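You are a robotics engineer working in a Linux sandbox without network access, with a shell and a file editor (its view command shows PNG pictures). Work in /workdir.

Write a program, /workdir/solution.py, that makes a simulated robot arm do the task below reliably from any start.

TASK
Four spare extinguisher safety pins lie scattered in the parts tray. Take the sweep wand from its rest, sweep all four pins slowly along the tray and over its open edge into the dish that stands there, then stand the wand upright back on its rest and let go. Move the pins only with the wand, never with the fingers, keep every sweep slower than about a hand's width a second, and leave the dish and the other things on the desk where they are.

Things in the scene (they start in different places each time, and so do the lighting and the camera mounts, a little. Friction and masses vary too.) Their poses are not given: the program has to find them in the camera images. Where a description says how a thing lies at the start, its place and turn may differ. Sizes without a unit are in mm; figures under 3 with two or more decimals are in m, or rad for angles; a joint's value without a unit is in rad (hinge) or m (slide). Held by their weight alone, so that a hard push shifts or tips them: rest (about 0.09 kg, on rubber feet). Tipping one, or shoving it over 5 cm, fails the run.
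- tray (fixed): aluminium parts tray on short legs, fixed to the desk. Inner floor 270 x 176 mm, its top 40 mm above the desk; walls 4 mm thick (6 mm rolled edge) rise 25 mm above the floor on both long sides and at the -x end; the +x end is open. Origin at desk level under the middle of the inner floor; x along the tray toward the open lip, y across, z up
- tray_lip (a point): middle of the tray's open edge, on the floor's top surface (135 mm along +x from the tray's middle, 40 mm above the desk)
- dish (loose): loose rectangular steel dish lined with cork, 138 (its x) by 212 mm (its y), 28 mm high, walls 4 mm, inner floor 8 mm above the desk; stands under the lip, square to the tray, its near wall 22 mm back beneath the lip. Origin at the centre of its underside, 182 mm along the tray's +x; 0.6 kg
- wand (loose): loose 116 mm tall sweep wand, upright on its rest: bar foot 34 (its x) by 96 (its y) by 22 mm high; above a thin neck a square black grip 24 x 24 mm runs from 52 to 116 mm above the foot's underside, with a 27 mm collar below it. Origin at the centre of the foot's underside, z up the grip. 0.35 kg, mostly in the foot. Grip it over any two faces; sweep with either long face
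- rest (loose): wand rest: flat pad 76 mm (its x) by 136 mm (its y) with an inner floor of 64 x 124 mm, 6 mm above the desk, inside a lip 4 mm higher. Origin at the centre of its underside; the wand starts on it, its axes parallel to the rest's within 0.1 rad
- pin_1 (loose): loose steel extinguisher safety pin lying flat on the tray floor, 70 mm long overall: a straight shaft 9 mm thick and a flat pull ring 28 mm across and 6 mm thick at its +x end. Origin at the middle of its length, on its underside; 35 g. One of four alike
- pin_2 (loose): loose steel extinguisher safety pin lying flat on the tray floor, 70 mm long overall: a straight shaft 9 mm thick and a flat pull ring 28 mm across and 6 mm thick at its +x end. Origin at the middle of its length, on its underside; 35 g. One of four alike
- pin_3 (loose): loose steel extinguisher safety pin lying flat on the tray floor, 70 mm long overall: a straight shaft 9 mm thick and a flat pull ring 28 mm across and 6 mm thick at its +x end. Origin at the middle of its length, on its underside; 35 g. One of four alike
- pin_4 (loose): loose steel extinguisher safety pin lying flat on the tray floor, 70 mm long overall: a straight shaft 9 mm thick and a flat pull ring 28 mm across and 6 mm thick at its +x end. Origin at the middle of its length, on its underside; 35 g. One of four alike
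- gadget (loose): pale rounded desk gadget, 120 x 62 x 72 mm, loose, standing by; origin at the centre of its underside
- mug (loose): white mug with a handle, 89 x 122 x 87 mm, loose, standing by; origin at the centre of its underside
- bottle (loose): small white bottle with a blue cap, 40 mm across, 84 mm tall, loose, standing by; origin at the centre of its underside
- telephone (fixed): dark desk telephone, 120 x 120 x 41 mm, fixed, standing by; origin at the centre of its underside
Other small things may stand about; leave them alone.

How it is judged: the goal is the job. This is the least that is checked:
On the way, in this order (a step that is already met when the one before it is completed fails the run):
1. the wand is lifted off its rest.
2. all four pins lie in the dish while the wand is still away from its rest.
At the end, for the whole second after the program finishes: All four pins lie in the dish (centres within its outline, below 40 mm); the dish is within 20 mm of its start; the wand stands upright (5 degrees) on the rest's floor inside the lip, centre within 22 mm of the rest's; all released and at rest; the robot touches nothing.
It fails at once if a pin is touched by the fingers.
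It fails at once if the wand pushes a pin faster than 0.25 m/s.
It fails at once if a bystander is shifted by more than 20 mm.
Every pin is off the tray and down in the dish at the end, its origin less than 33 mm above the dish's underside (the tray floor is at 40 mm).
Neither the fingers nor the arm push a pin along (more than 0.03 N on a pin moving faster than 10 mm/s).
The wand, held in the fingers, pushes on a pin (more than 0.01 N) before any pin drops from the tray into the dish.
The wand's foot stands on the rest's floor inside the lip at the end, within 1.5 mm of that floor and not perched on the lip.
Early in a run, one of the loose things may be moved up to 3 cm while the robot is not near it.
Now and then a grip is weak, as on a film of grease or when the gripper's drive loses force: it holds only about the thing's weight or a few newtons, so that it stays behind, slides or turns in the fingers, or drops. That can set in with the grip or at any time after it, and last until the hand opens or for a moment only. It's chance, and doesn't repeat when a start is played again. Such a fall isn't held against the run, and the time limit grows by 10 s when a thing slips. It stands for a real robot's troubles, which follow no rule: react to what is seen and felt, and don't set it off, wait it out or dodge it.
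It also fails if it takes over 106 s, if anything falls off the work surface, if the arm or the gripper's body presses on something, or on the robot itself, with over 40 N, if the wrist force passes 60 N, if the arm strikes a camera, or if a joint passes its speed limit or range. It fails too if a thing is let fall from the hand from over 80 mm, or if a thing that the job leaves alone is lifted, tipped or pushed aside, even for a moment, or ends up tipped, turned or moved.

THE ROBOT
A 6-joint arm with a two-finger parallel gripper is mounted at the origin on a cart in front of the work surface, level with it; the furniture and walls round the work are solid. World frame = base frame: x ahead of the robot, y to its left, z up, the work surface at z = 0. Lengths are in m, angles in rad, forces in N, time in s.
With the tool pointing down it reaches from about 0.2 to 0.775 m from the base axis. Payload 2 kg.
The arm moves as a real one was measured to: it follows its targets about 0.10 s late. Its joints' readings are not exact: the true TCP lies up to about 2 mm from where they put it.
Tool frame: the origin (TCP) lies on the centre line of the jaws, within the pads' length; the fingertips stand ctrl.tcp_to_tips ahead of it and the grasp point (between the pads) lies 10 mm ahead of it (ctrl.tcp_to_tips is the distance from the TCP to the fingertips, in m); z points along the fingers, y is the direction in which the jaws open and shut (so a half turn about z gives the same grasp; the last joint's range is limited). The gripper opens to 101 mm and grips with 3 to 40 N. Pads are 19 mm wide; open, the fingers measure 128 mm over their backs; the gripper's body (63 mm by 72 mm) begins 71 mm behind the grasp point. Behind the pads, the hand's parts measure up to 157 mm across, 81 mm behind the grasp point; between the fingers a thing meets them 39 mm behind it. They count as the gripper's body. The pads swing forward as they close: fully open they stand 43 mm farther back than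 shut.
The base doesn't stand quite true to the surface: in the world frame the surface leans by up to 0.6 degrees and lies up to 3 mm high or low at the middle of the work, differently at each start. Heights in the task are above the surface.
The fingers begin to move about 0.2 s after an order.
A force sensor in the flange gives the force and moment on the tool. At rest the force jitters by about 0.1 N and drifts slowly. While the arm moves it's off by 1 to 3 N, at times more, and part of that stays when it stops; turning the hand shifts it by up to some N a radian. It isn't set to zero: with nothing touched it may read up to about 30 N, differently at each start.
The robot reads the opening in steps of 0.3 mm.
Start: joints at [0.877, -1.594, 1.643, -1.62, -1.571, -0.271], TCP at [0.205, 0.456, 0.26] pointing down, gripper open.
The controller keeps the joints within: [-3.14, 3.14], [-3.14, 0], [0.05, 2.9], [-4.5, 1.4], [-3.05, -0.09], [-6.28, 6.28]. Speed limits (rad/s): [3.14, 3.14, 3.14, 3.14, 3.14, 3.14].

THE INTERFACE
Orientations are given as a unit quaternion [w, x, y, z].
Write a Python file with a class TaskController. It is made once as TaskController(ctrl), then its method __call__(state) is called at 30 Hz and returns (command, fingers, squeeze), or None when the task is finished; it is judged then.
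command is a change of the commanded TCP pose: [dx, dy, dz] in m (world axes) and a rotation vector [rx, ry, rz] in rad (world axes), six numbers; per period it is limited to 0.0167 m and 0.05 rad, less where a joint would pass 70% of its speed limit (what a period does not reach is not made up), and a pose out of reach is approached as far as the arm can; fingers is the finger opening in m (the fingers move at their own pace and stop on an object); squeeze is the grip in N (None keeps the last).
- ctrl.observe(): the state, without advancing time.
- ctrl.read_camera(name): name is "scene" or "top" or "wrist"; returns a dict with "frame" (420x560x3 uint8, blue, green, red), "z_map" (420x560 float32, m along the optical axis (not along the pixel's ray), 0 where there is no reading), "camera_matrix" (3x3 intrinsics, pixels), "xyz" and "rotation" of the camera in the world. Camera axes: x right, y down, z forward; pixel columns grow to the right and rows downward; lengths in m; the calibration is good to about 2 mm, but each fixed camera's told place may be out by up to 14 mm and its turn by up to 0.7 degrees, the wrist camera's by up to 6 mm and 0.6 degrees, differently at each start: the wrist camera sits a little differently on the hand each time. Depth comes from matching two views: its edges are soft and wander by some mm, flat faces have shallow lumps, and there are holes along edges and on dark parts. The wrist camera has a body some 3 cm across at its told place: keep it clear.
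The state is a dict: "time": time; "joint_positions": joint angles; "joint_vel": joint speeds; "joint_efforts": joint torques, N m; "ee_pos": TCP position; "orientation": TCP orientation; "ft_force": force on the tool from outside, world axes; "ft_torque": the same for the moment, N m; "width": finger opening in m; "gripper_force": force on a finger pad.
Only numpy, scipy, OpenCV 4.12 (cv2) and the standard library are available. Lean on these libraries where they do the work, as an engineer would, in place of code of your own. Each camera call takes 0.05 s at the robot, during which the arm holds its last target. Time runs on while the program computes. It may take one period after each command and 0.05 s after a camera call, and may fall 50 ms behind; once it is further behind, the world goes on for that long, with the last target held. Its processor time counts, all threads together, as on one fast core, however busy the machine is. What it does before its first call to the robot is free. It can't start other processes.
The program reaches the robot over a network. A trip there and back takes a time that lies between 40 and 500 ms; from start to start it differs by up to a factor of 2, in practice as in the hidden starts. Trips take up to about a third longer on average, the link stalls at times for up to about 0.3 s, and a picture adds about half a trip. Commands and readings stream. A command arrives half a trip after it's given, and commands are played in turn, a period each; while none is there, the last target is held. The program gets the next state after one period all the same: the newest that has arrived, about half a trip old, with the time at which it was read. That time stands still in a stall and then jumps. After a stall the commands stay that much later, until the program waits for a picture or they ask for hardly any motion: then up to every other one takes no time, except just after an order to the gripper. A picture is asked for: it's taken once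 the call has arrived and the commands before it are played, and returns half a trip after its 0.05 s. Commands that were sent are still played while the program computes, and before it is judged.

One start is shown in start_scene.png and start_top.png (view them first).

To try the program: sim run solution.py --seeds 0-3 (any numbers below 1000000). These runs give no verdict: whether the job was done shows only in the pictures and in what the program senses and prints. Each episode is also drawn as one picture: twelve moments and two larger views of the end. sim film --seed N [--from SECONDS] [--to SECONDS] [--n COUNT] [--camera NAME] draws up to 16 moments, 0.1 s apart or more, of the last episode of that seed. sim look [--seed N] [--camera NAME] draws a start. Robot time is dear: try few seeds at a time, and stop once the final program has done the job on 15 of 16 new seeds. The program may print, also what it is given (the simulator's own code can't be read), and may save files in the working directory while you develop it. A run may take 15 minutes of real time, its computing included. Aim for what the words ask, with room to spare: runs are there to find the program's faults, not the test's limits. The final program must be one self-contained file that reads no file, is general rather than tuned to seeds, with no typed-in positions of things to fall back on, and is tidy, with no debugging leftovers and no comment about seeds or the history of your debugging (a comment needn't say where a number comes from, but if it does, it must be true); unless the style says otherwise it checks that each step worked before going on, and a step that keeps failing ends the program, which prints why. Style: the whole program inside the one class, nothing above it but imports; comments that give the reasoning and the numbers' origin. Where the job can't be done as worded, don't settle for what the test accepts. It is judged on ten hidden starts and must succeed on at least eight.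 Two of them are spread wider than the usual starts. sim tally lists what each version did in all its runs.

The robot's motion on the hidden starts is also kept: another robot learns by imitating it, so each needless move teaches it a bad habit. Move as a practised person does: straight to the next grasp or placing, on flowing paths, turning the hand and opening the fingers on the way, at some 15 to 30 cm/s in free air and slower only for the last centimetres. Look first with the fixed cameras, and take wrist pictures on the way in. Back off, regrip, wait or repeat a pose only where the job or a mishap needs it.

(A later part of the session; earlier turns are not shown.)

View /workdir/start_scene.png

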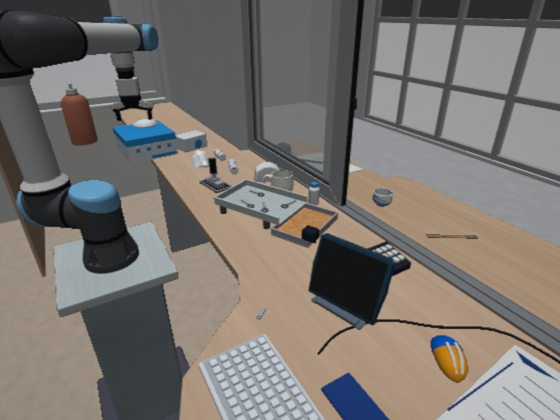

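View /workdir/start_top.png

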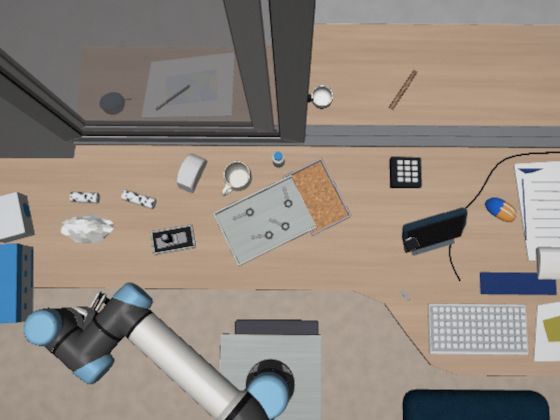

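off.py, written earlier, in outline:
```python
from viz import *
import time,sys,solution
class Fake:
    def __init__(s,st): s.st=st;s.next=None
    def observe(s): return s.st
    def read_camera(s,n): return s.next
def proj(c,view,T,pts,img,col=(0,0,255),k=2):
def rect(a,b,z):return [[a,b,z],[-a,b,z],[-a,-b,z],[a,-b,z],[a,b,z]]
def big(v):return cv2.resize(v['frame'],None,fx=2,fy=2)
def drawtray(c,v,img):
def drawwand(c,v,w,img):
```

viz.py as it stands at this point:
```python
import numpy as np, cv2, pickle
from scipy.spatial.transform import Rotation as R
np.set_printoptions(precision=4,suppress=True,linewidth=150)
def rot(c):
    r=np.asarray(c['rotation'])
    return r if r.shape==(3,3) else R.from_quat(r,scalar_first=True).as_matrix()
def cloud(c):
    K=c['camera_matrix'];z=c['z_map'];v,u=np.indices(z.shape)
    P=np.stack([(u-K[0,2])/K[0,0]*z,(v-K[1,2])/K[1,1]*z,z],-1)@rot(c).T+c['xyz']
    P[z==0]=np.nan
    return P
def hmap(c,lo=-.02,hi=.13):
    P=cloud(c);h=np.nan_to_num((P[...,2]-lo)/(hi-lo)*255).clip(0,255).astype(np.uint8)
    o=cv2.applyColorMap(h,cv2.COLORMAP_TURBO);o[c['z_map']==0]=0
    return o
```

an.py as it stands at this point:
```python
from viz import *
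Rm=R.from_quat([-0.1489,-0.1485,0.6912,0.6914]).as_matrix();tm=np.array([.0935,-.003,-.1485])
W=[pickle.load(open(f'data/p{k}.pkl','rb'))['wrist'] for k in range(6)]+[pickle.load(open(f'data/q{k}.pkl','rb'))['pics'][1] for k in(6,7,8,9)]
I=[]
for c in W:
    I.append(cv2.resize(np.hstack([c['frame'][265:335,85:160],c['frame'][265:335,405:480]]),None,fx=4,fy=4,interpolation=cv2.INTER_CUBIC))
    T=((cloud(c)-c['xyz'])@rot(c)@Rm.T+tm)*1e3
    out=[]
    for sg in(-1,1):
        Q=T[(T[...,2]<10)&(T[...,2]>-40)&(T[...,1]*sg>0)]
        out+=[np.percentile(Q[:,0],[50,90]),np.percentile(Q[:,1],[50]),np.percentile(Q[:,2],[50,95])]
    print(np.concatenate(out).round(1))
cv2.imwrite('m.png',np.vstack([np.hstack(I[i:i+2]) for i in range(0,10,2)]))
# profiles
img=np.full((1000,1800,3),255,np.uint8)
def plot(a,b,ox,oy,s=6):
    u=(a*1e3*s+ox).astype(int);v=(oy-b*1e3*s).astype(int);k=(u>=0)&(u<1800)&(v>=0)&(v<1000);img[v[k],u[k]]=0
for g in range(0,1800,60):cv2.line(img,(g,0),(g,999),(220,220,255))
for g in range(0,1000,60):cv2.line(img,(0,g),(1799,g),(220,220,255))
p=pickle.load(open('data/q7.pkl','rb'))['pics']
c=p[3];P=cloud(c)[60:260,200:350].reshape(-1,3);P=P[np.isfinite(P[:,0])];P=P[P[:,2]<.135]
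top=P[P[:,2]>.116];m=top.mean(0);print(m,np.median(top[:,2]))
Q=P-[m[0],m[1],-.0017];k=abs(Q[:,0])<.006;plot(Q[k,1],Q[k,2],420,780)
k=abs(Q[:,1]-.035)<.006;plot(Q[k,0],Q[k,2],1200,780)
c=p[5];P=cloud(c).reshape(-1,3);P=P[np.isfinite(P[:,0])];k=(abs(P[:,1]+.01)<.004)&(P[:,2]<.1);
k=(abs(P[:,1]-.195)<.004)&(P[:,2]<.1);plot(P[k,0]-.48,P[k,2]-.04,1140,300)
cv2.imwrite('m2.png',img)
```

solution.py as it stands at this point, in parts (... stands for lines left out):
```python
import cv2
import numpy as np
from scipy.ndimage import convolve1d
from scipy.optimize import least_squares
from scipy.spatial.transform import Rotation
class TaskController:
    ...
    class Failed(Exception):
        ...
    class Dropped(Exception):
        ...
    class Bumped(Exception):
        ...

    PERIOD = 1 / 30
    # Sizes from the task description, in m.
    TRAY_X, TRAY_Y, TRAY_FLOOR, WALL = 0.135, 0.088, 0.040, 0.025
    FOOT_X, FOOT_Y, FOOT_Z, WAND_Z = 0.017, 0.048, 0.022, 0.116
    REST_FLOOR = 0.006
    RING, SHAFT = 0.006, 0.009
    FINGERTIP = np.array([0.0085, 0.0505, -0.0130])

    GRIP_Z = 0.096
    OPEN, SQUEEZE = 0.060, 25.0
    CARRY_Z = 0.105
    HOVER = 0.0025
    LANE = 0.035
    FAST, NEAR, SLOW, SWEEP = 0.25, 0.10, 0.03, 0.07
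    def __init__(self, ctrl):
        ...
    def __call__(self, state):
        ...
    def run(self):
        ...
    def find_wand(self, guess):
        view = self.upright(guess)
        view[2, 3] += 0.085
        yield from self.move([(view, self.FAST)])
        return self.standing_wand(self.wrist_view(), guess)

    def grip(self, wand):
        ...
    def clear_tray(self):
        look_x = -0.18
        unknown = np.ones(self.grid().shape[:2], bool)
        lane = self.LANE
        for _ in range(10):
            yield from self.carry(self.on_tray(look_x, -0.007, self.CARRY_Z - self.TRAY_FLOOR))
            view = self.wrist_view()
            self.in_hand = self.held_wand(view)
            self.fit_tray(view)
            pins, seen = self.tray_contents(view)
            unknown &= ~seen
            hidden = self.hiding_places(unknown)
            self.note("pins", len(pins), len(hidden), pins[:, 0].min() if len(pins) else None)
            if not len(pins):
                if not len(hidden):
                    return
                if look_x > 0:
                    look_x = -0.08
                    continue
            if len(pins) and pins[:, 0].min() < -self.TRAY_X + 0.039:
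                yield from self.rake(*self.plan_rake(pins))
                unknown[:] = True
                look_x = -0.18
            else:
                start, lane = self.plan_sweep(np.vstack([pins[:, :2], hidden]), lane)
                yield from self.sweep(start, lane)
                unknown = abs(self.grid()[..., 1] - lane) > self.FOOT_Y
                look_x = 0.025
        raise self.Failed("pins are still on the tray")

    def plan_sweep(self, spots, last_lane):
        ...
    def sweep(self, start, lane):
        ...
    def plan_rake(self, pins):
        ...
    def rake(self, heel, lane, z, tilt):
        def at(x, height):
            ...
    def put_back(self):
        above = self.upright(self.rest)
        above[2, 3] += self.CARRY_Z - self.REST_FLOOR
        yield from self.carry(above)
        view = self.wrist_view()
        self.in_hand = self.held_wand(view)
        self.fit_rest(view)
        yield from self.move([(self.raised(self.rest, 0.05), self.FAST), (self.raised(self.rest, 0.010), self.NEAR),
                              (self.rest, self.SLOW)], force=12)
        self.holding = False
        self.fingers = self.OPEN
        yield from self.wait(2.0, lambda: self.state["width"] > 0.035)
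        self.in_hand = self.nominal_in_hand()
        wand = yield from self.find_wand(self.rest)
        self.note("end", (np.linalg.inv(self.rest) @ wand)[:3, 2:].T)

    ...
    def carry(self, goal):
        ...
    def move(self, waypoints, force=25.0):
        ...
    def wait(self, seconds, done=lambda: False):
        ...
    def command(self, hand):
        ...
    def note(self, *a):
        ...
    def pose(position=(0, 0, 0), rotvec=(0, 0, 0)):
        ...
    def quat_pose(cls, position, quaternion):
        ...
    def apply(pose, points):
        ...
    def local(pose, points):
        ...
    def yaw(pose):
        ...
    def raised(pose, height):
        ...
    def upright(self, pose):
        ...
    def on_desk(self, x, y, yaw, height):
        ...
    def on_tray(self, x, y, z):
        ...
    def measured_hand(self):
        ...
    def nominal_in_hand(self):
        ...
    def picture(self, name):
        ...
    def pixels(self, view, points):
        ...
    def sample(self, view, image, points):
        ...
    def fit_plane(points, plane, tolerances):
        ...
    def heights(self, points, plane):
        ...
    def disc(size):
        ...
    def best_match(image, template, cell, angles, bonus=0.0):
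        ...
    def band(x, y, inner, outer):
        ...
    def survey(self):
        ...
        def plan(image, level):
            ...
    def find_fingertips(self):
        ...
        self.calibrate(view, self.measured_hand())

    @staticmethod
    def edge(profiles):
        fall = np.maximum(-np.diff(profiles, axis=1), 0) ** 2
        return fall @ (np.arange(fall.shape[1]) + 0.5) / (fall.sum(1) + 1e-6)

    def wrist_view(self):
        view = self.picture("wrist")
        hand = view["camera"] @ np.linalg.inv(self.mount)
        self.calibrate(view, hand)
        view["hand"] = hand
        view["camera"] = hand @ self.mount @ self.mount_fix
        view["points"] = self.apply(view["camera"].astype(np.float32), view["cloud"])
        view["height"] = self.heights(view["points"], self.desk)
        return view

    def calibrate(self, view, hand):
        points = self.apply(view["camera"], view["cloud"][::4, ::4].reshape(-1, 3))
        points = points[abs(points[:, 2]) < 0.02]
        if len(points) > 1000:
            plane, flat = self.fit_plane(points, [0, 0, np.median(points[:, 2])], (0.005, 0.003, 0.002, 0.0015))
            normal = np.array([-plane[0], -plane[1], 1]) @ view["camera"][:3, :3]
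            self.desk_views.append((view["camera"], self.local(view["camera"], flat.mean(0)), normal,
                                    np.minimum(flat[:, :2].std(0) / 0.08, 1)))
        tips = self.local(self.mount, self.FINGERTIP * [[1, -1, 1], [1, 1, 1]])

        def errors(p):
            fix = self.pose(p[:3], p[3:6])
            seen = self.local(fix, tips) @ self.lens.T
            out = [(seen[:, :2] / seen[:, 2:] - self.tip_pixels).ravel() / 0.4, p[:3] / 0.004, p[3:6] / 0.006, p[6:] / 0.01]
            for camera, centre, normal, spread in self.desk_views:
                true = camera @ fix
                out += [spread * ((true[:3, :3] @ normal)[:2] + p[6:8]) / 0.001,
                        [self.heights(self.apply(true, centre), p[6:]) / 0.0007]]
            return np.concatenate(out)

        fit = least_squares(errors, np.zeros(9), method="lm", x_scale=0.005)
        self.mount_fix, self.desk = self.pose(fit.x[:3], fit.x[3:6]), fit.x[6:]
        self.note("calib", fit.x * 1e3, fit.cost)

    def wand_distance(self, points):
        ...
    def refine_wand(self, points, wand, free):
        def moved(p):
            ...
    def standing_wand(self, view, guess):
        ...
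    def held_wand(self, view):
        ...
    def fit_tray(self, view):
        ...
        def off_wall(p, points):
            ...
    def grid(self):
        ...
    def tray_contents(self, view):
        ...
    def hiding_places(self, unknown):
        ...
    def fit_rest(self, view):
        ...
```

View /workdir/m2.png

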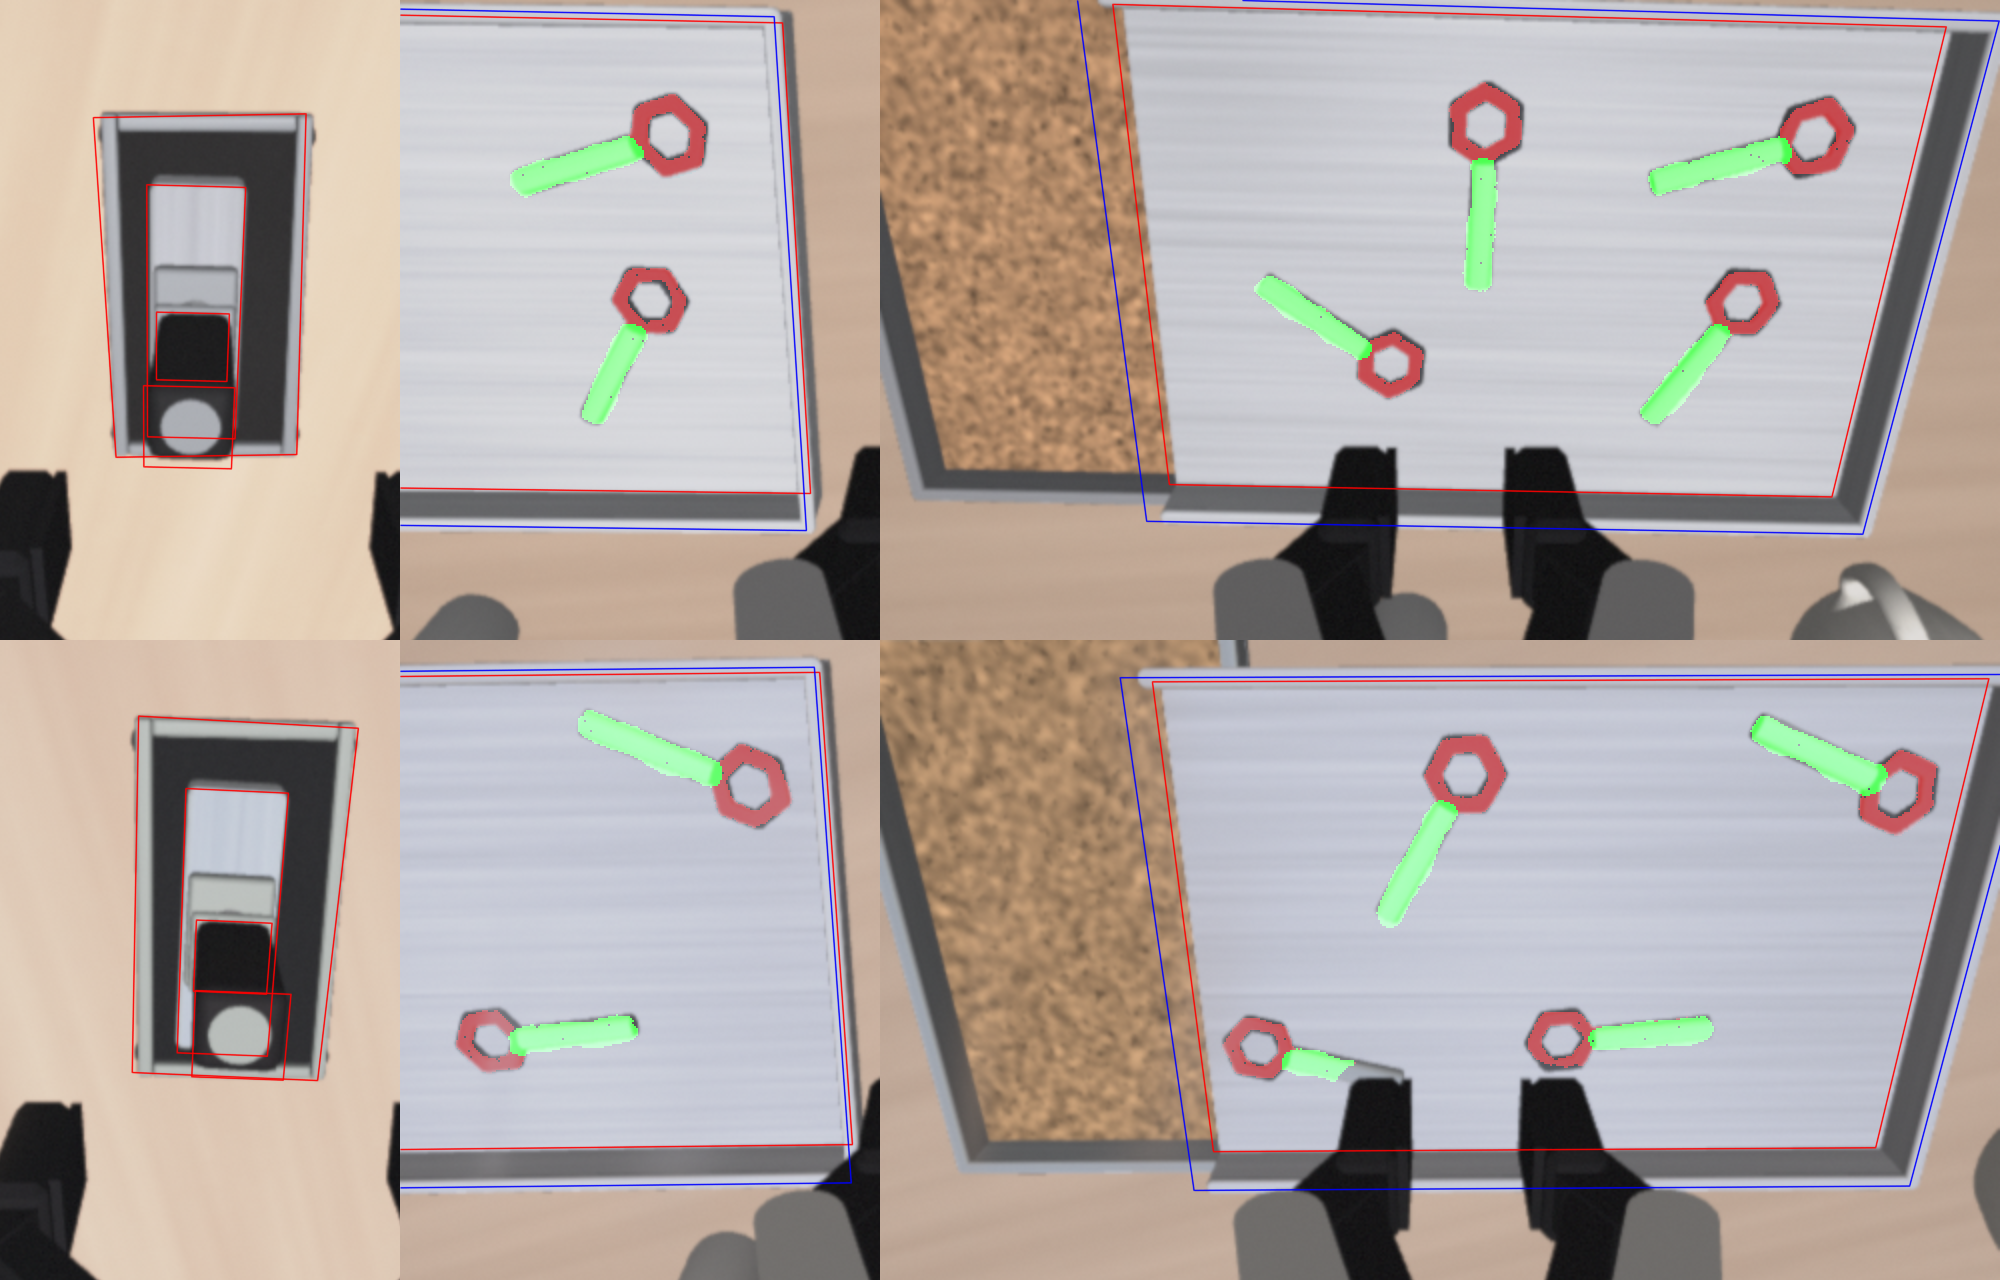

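```bash
cd /workdir; sed -i 's/\[0.0085, 0.0505, -0.0130\]/[0.0075, 0.0505, -0.018]/' solution.py; cat > an.py <<'E'
from off import *
rows=[]
for k in (6,7,8,9):
    d=pickle.load(open(f'data/q{k}.pkl','rb'));p=d['pics'];f,c=mk(p[1]['st']);print(k);c.note=lambda *a:0
    f.next=p[0];c.survey();f.next=p[1];c.find_fingertips()
    for i in(2,3):
        f.next=p[i];v=c.wrist_view();w=c.standing_wand(v,c.rest);print(w[:3,3]*1e3,np.degrees(c.yaw(w)),(v['hand'][:3,3]-p[i]['cp'])*1e3)
    row=[]
    for i in(4,5):
        f.next=p[i];v=c.wrist_view()
        if i==4:c.fit_tray(v)
        print((v['hand'][:3,3]-p[i]['cp'])*1e3,(R.from_matrix(v['hand'][:3,:3])*R.from_quat(p[i]['cr']).inv()).as_rotvec(degrees=True))
        x,y=np.meshgrid(np.arange(-.15,.05,.0004),np.arange(-.1,.1,.0004))
        a=c.sample(v,v['frame'],c.apply(c.tray,np.dstack([x,y,0*x+.003]))).astype(np.uint8)
        cv2.rectangle(a,(37,30),(600,470),(0,0,255));row.append(a)
    rows.append(np.hstack(row))
cv2.imwrite('m.png',np.vstack([np.hstack(rows[:2]),np.hstack(rows[2:])]))
E
python3 an.py
```

View /workdir/m.png

```text
6
[419.1398 400.7479   2.2548] -178.3729705574461 [-0.32   -0.0355 -0.0315]
[419.392  400.7595   2.2921] -179.07495710269052 [-0.0185 -0.0238 -0.047 ]
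[-0.6712  1.4052 -0.0784] [-0.0042 -0.0057 -0.4579]
[ 0.0091  2.3942 -0.0828] [-0.0047 -0.0058 -0.0203]
7
[374.255  418.1399   1.6356] 167.52339891437458 [-0.3558 -0.0197  0.0361]
[374.4696 418.1994   1.5986] 169.18473526675825 [-0.0185  0.0097  0.0047]
[-0.6604  1.0312 -0.006 ] [-0.0032  0.0006 -0.7379]
[0.0065 2.4304 0.0015] [-0.0048  0.0009 -0.0184]
8
[395.2599 365.2677   2.2204] -166.4332444174781 [-0.2877  0.0425  0.0226]
[395.5607 365.3516   2.1882] -166.62066790389994 [-0.01   -0.0129 -0.006 ]
[-1.4172  2.0012 -0.0418] [-0.0052 -0.0013 -0.9054]
[ 0.2253  2.218  -0.014 ] [-0.0044  0.0014 -0.0177]
9
[520.5376 281.2959   7.9712] 162.40543014716923 [-0.1877  0.0605 -0.0044]
[520.6936 281.3142   7.8776] 160.9599506105145 [-0.0146  0.0048  0.0136]
[-0.2703  1.5273  0.0021] [-0.0012  0.0036 -0.8063]
[0.7462 2.318  0.0055] [-0.0019  0.0048 -0.0176]
```

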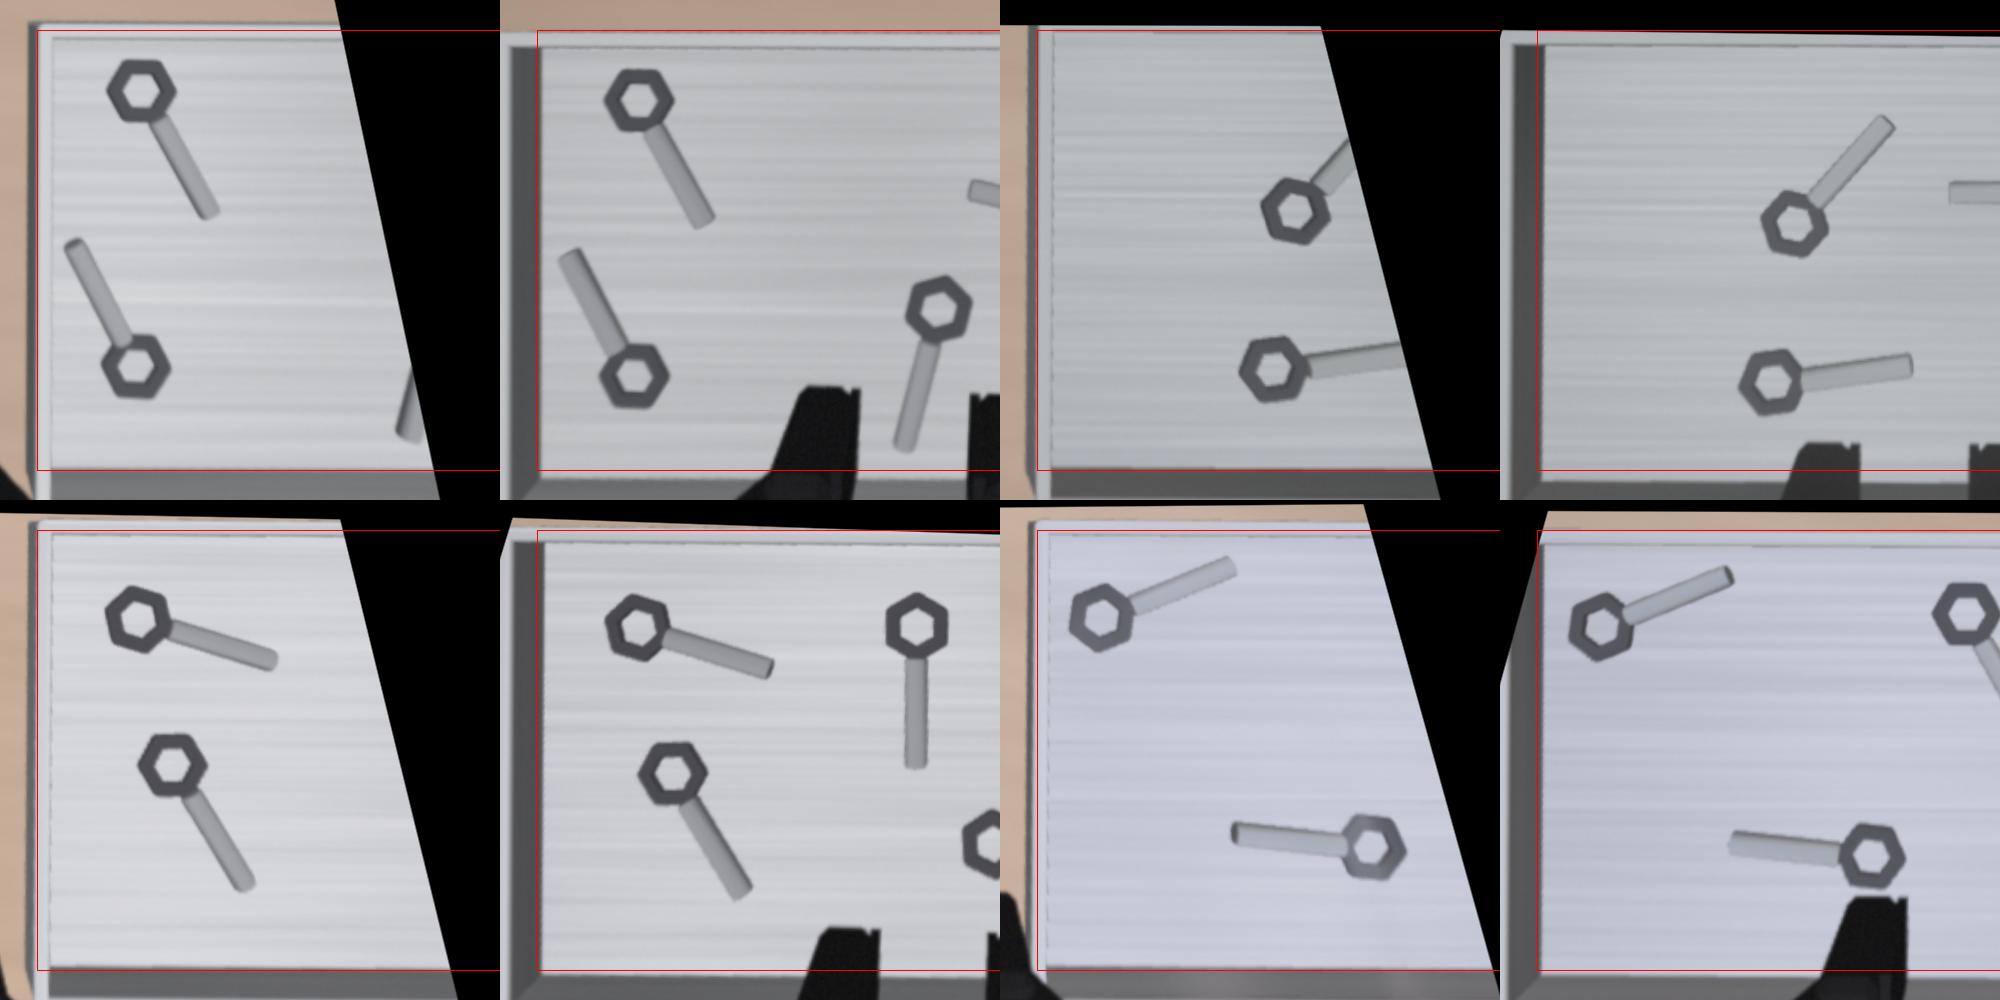

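```bash
cd /workdir; python3 - <<'E'
s=open('solution.py').read()
s=s.replace("return self.standing_wand(self.wrist_view(), guess)","return self.standing_wand((yield from self.wrist_view()), guess)")
s=s.replace("view = self.wrist_view()","view = yield from self.wrist_view()")
s=s.replace('''    def wrist_view(self):
''','''    def wrist_view(self):
        yield from self.wait(0.1)
''')
a=s.index("        points = self.apply(view[\"camera\"], view[\"cloud\"][::4");b=s.index("        tips = self.local(self.mount")
s=s[:a]+'''        camera = hand @ self.mount
        points = self.apply(camera @ self.mount_fix, view["cloud"][::4, ::4].reshape(-1, 3))
        height = self.heights(points, self.desk)
        if self.desk_views:
            plane, near = self.desk, abs(height) < 0.004
        else:
            near = abs(height) < 0.02
            plane = [0, 0, np.median(points[near, 2])]
        if near.sum() > 1000:
            plane, flat = self.fit_plane(points[near], plane, (0.004, 0.003, 0.002, 0.0015))
            seen_from = camera @ self.mount_fix
            self.desk_views.append((camera, self.local(seen_from, flat.mean(0)),
                                    np.array([-plane[0], -plane[1], 1]) @ seen_from[:3, :3],
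                                    np.minimum(flat[:, :2].std(0) / 0.08, 1)))
'''+s[b:]
open('solution.py','w').write(s)
E
cat > dev_tail.py <<'E'


import pickle as _p, os as _os, time as _t
_Base=TaskController
class TaskController(_Base):
    def __init__(s,ctrl):
        s.log=[];s.pics=[];s.notes=[];np.set_printoptions(precision=4,suppress=True,linewidth=170)
        super().__init__(ctrl)
    def note(s,*a):
        s.notes.append((s.state['time'],a))
        print('%.1f'%s.state['time'],*[np.round(x,4) if isinstance(x,(float,np.ndarray,list)) else x for x in a])
    def picture(s,n):
        v=super().picture(n);s.pics.append(dict({k:v[k] for k in('frame','z_map','camera_matrix','xyz','rotation')},name=n,st=s.state,target=s.target.copy(),holding=s.holding));return v
    def __call__(s,st):
        s.log.append(dict(st,target=s.target.copy(),fingers=s.fingers))
        try:r=super().__call__(st)
        except Exception:
            import traceback;print(traceback.format_exc());r=None
        if r is None:
            n=f'data/r{int(_t.time()*1000)%10**8}.pkl';_p.dump(dict(log=s.log,pics=s.pics),open(n,'wb'));print('saved',n)
        return r
E
cat > go.sh <<'E'
cat solution.py dev_tail.py $2 > dev.py; sim run dev.py --seeds $1
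E
sh go.sh 0-1
```

```text
seed 0: ran (28.07 s, 0.81 s of it while the program computed)
  peaks (forces smoothed over 0.04 s; joint_speed as a share of its limit): {'wrist_N': 8.76, 'joint_speed': 0.46}
  printed:
    0.2 rest score 1.2912447
    0.2 tray misfit [0.0027]
    0.8 tips [[149.7156 287.4809]
     [439.8678 285.2078]]
    0.8 calib [-2.9239 -2.8043  1.6145  0.6434  1.8741  6.9253 -4.2453  5.0966  3.453 ] 1.6501
    2.8 calib [-3.4639 -2.7618  1.6459  0.897   5.0113  6.5767 -1.6329  4.044   3.4923] 1.9011
    2.8 wand [0.407  0.2846 0.0106] -3.0451 0.0066
    6.9 calib [-3.7075 -2.5436  1.625   2.3153  6.423   6.4253 -0.2011  5.1616  2.6934] 2.279
    6.9 in hand [ 0.     -0.3036 -0.4183] [-0.0843  0.      0.    ]
    6.9 tray [521.5325 -60.8564  42.3909] -107.8868 0.1165
    6.9 pins 3211 1965 -0.0863
    6.9 sweep -0.1084 -0.035
    13.4 calib [-3.6623 -2.525   1.6181  2.4394  6.16    6.4521 -0.4116  5.3529  2.6999] 2.4695
    13.4 in hand [ 0.      2.9067 -0.4918] [1.837 0.    0.   ]
    13.4 tray [525.3165 -63.4777  42.2003] -107.6053 0.0564
    13.4 pins 1463 580 -0.0885
    13.4 sweep -0.115 0.035
    20.4 calib [-3.6514 -2.5428  1.6202  2.3232  6.093   6.4357 -0.515   5.2635  2.7497] 2.6082
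    20.4 in hand [ 0.      3.3523 -0.4771] [2.196 0.    0.   ]
    20.4 tray [525.5063 -63.7447  42.1379] -107.5925 -0.0057
    20.4 pins 0 0 None
    22.9 calib [-3.6883 -2.5291  1.6203  2.409   6.2968  6.3496 -0.5897  5.4087  2.7512] 2.8062
    22.9 in hand [ 0.      3.3369 -0.5732] [2.1173 0.     0.    ]
    22.9 rest 1.4448999 0.002 0.002 0.0
    26.4 calib [-3.6902 -2.5244  1.6197  2.4399  6.3091  6.3565 -0.6192  5.4227  2.7581] 2.8196
    26.4 wand [0.405  0.2822 0.0104] -3.0326 0.0064
    26.4 end [[-0.      0.      1.    ]
     [ 0.0002  0.0002  0.0004]]
    saved data/r16332764.pkl
seed 1: ran (28.37 s, 0.89 s of it while the program computed)
  peaks (forces smoothed over 0.04 s; joint_speed as a share of its limit): {'wrist_N': 5.42, 'joint_speed': 0.46}
  printed:
    0.3 rest score 1.1266727
    0.3 tray misfit [0.0059]
    0.9 tips [[133.8679 283.491 ]
     [423.1545 282.3695]]
    0.9 calib [ 2.4009 -1.3462  1.0751  2.7711  3.2017  3.1185 -6.791  -1.1319  4.7834] 1.0273
    3.0 calib [ 2.6296 -1.2447  1.0566  3.4326  1.8746  3.2583 -7.7038 -0.1122  4.3926] 1.1125
    3.0 wand [0.4253 0.215  0.0073] 2.8889 0.0062
    8.1 calib [ 2.7466 -1.3476  1.074   2.7602  1.1967  3.3248 -8.4768 -0.5084  4.8479] 1.1797
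    8.1 in hand [ 0.     -0.5368 -0.5157] [0.0809 0.     0.    ]
    8.1 tray [556.7387 -19.405   40.2645] -85.6878 0.1261
    8.1 pins 3683 1885 -0.086
    8.1 sweep -0.113 -0.035
    14.8 calib [ 2.6767 -1.3335  1.0718  2.8524  1.5998  3.2674 -8.0995 -0.565   4.7738] 1.5996
    14.8 in hand [ 0.      1.4447 -0.5358] [1.2941 0.     0.    ]
    14.8 tray [560.8862 -21.3523  40.1948] -85.4354 -0.0481
    14.8 pins 437 565 0.05
    14.8 sweep -0.057 0.035
    20.9 calib [ 2.6515 -1.3332  1.0721  2.8539  1.741   3.2209 -7.9874 -0.6087  4.7646] 1.7295
    20.9 in hand [ 0.      1.5406 -0.5743] [1.3747 0.     0.    ]
    20.9 tray [561.0727 -21.3301  40.1273] -85.4295 -0.1687
    20.9 pins 0 0 None
    23.6 calib [ 2.6207 -1.3324  1.0715  2.8606  1.9145  3.1685 -8.0085 -0.4821  4.7192] 1.9459
    23.6 in hand [ 0.      1.7021 -0.6836] [1.4116 0.     0.    ]
    23.6 rest 1.495371 0.004 -0.002 0.0
    26.8 calib [ 2.6116 -1.3338  1.0719  2.8509  1.9677  3.1673 -8.0028 -0.4376  4.6769] 2.0404
    26.8 wand [0.4217 0.2175 0.0073] 2.8926 0.0061
    26.8 end [[-0.      0.      1.    ]
     [ 0.0002  0.0005  0.0001]]
    saved data/r16333784.pkl
seed 0 drawn, picture: /workdir/pics/film_12_0.png
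seed 1 drawn, picture: /workdir/pics/film_12_1.png
2 run
```

```bash
cd /workdir; cat > plot.py <<'E'
from viz import *
import sys
def plot(f,out='m.png'):
    d=pickle.load(open(f,'rb'));L=d['log'];t=np.array([l['time'] for l in L]);W=1800
    g=lambda k:np.array([l[k] for l in L],float)
    F=g('ft_force');F-=F[0];M=g('ft_torque');M-=M[0]
    rows=[('F',F,-12,12),('M',M,-1.5,1.5),('pos',g('ee_pos'),-.25,.65),('w,grip/400',np.c_[g('width'),g('gripper_force')/400],0,.11)]
    img=np.full((260*len(rows),W,3),255,np.uint8);X=t/t[-1]*(W-1)
    for s in range(int(t[-1])+1):
        x=int(s/t[-1]*(W-1));cv2.line(img,(x,0),(x,2000),(225,225,225));cv2.putText(img,str(s),(x,12),0,.4,0)
    for i,(n,v,lo,hi) in enumerate(rows):
        for q in np.linspace(lo,hi,7):
            y=int(260*i+255-250*(q-lo)/(hi-lo));cv2.line(img,(0,y),(W,y),(225,225,225));cv2.putText(img,'%s %.2f'%(n,q),(0,y),0,.4,0)
        for j in range(v.shape[1]):cv2.polylines(img,[np.c_[X,260*i+255-250*(v[:,j]-lo)/(hi-lo)].astype(np.int32)],False,[(0,0,255),(0,160,0),(255,0,0)][j])
    P=[p['frame'] for p in d['pics'][2:]];P+=[P[0]*0]*(-len(P)%4)
    S=np.vstack([np.hstack(P[i:i+4]) for i in range(0,len(P),4)]);S=cv2.resize(S,(W,S.shape[0]*W//S.shape[1]))
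    cv2.imwrite(out,np.vstack([img,S]))
if __name__=='__main__':plot(*sys.argv[1:])
E
python3 plot.py data/r16332764.pkl
```

View /workdir/m.png

View /workdir/pics/film_12_0.png

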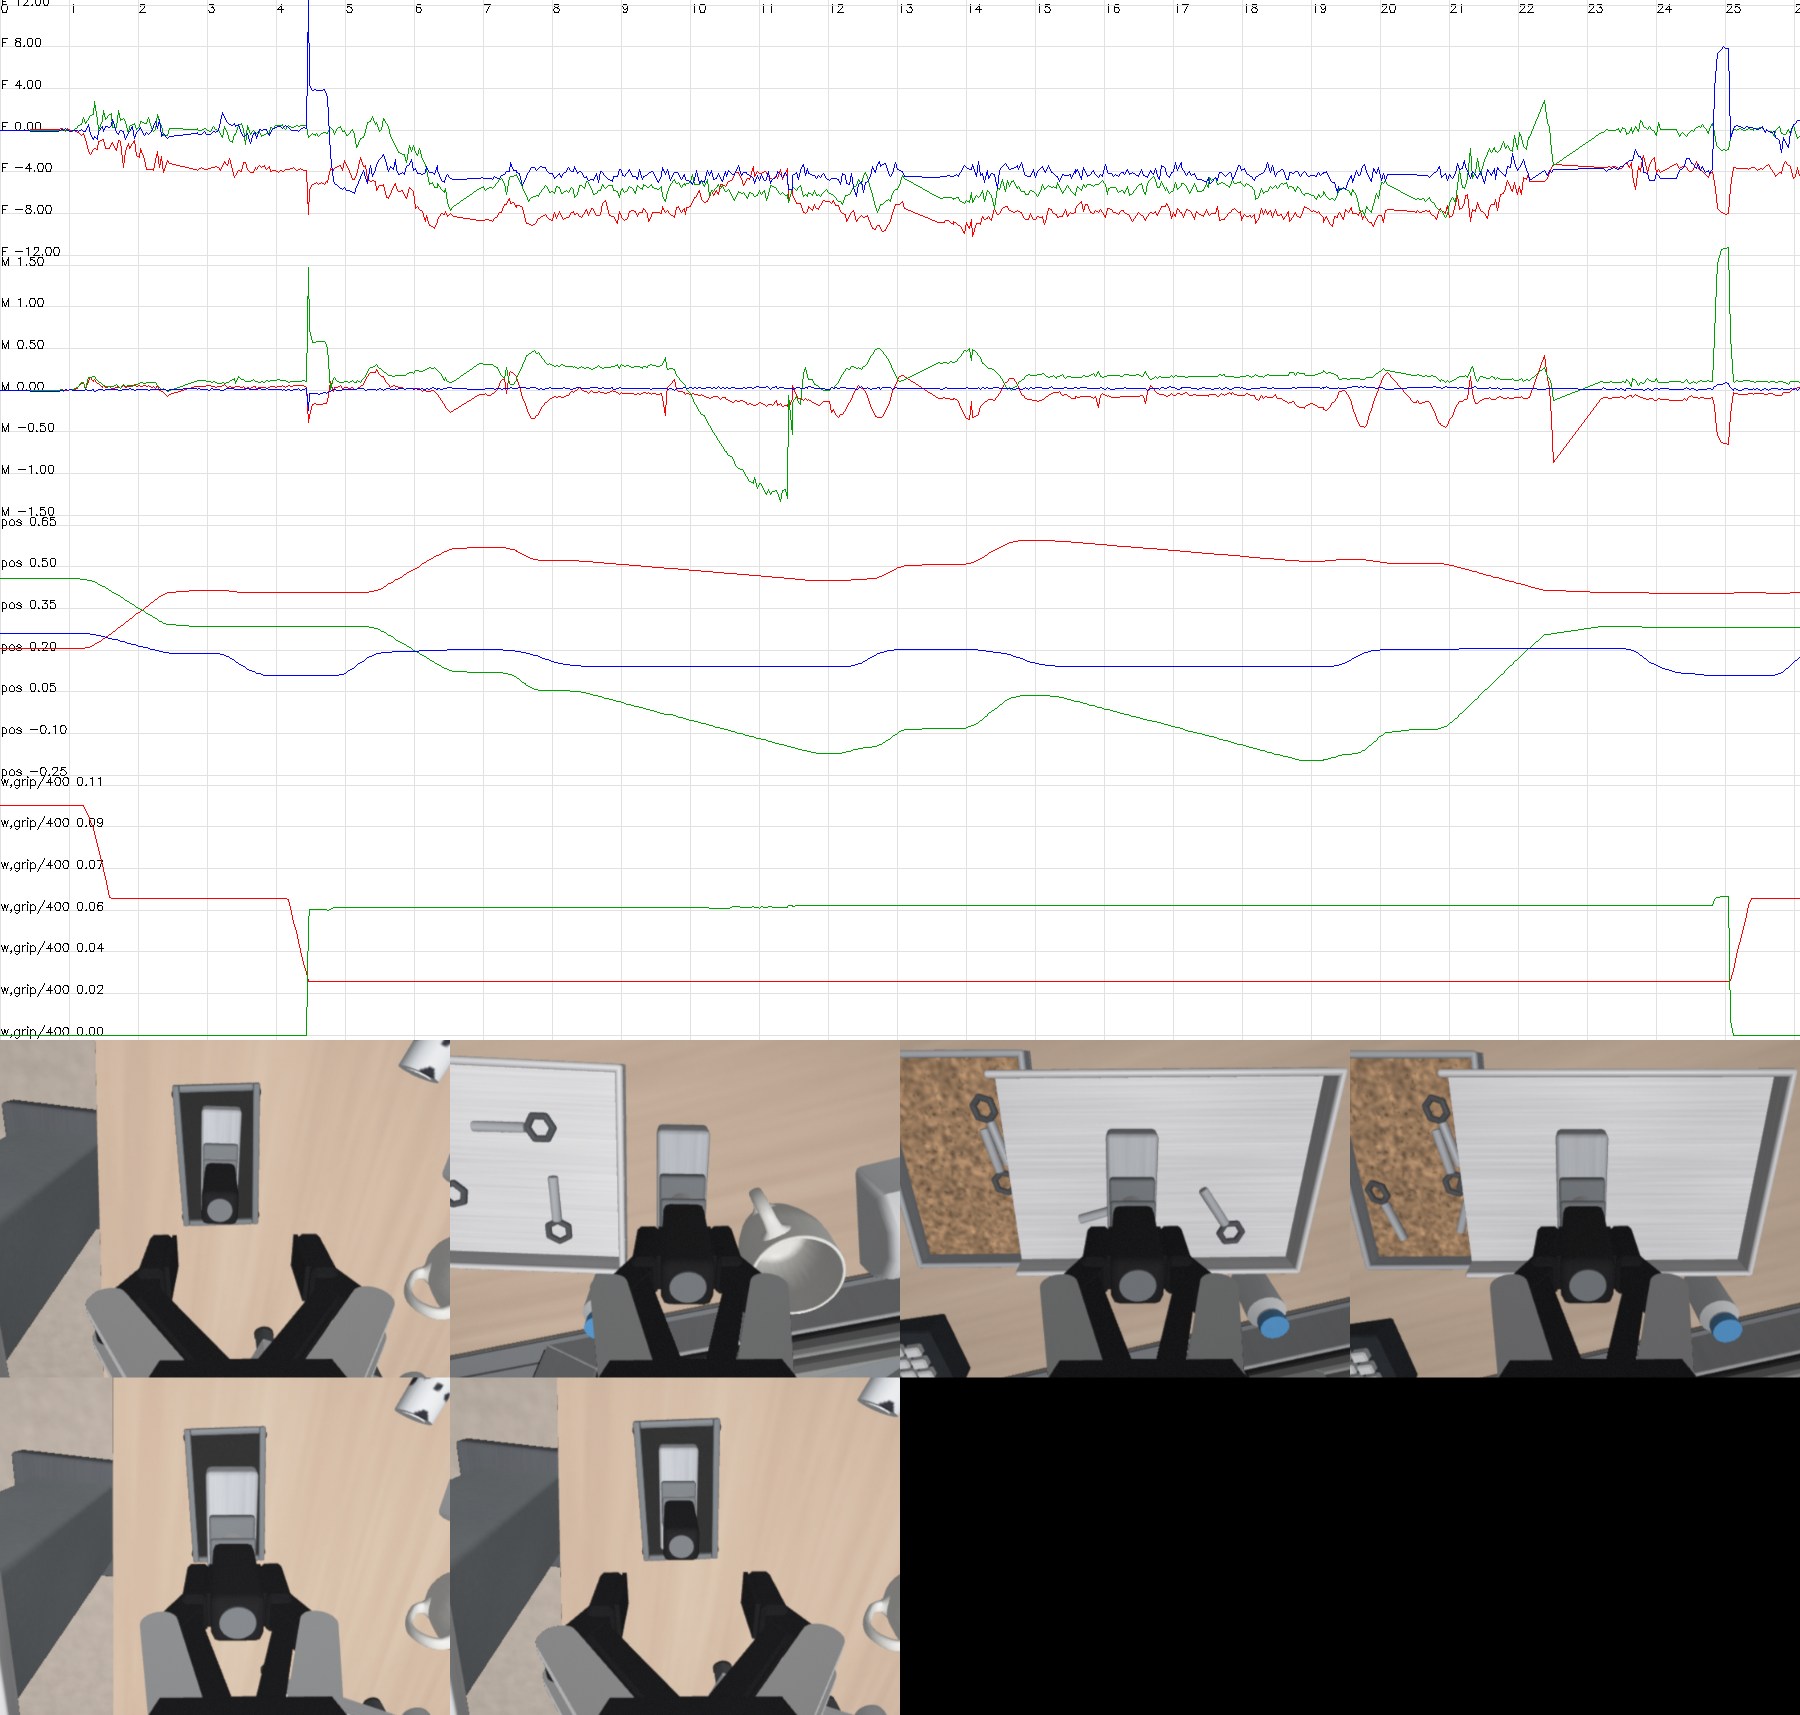

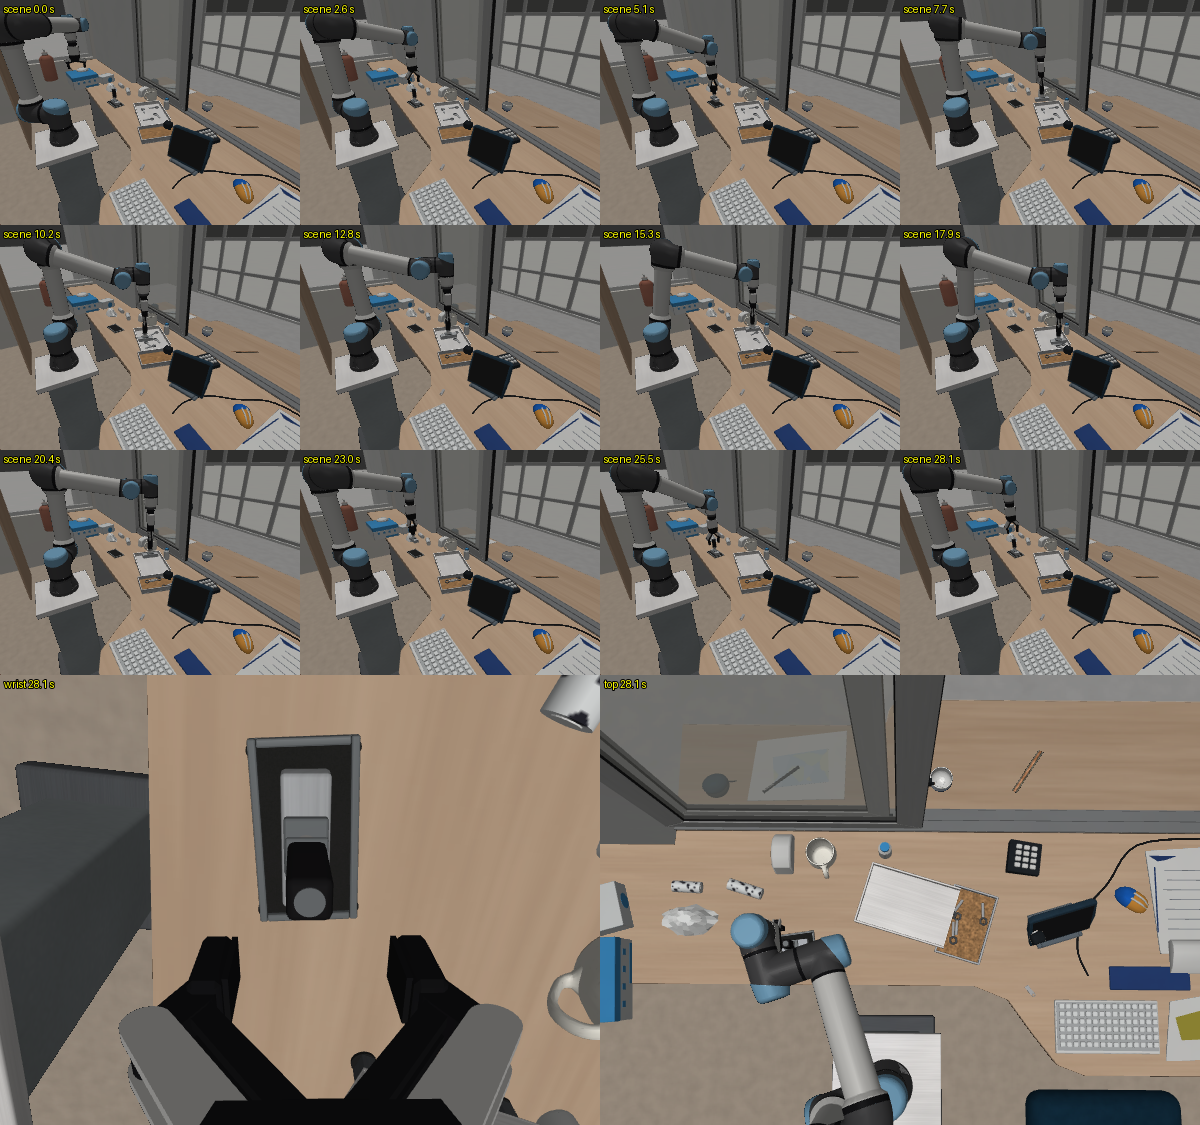

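```bash
cd /workdir; cat > t_cal.py <<'E'
def _run(s):
    s.survey();s.find_fingertips()
    for x,y,yaw,z in[(-.1,0,-90,.09),(0,0,-90,.09),(.08,0,-90,.09),(0,0,-45,.09),(-.08,0,0,.09),(.08,0,0,.09),(0,-.03,0,.09),(0,.04,0,.09),(0,0,0,.16),(0,0,45,.09),(0,0,90,.09)]:
        yield from s.move([(s.on_tray(x,y,z)@s.pose(rotvec=[0,0,np.radians(yaw)]),.25)])
        yield from s.wait(.3)
        s.picture('wrist')
TaskController.run=_run
E
sh go.sh 37-38 t_cal.py
```

```text
seed 37: ran (21.4 s, 0.18 s of it while the program computed)
  peaks (forces smoothed over 0.04 s; joint_speed as a share of its limit): {'wrist_N': 1.09, 'joint_speed': 0.35}
  printed:
    0.3 rest score 1.2082795
    0.3 tray misfit [0.0087]
    0.8 tips [[144.9687 274.5003]
     [426.5758 275.5861]]
    0.8 calib [ 0.4592  0.3707 -3.0274  0.05   -1.3887 -3.2066  2.2409 -3.8316 -3.1928] 0.6308
    saved data/r16427135.pkl
seed 38: ran (20.35 s, 0.28 s of it while the program computed)
  peaks (forces smoothed over 0.04 s; joint_speed as a share of its limit): {'wrist_N': 2.13, 'joint_speed': 0.35}
  printed:
    0.2 rest score 1.2314258
    0.2 tray misfit [0.005]
    0.7 tips [[147.8196 284.4241]
     [438.2174 286.066 ]]
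    0.7 calib [-1.7491 -2.1594  1.6331  1.8535 -3.1436 -4.5753  2.8329 -6.7467 -4.3232] 1.1875
    saved data/r16425055.pkl
seed 37 drawn, picture: /workdir/pics/film_14_37.png
seed 38 drawn, picture: /workdir/pics/film_14_38.png
2 run
```

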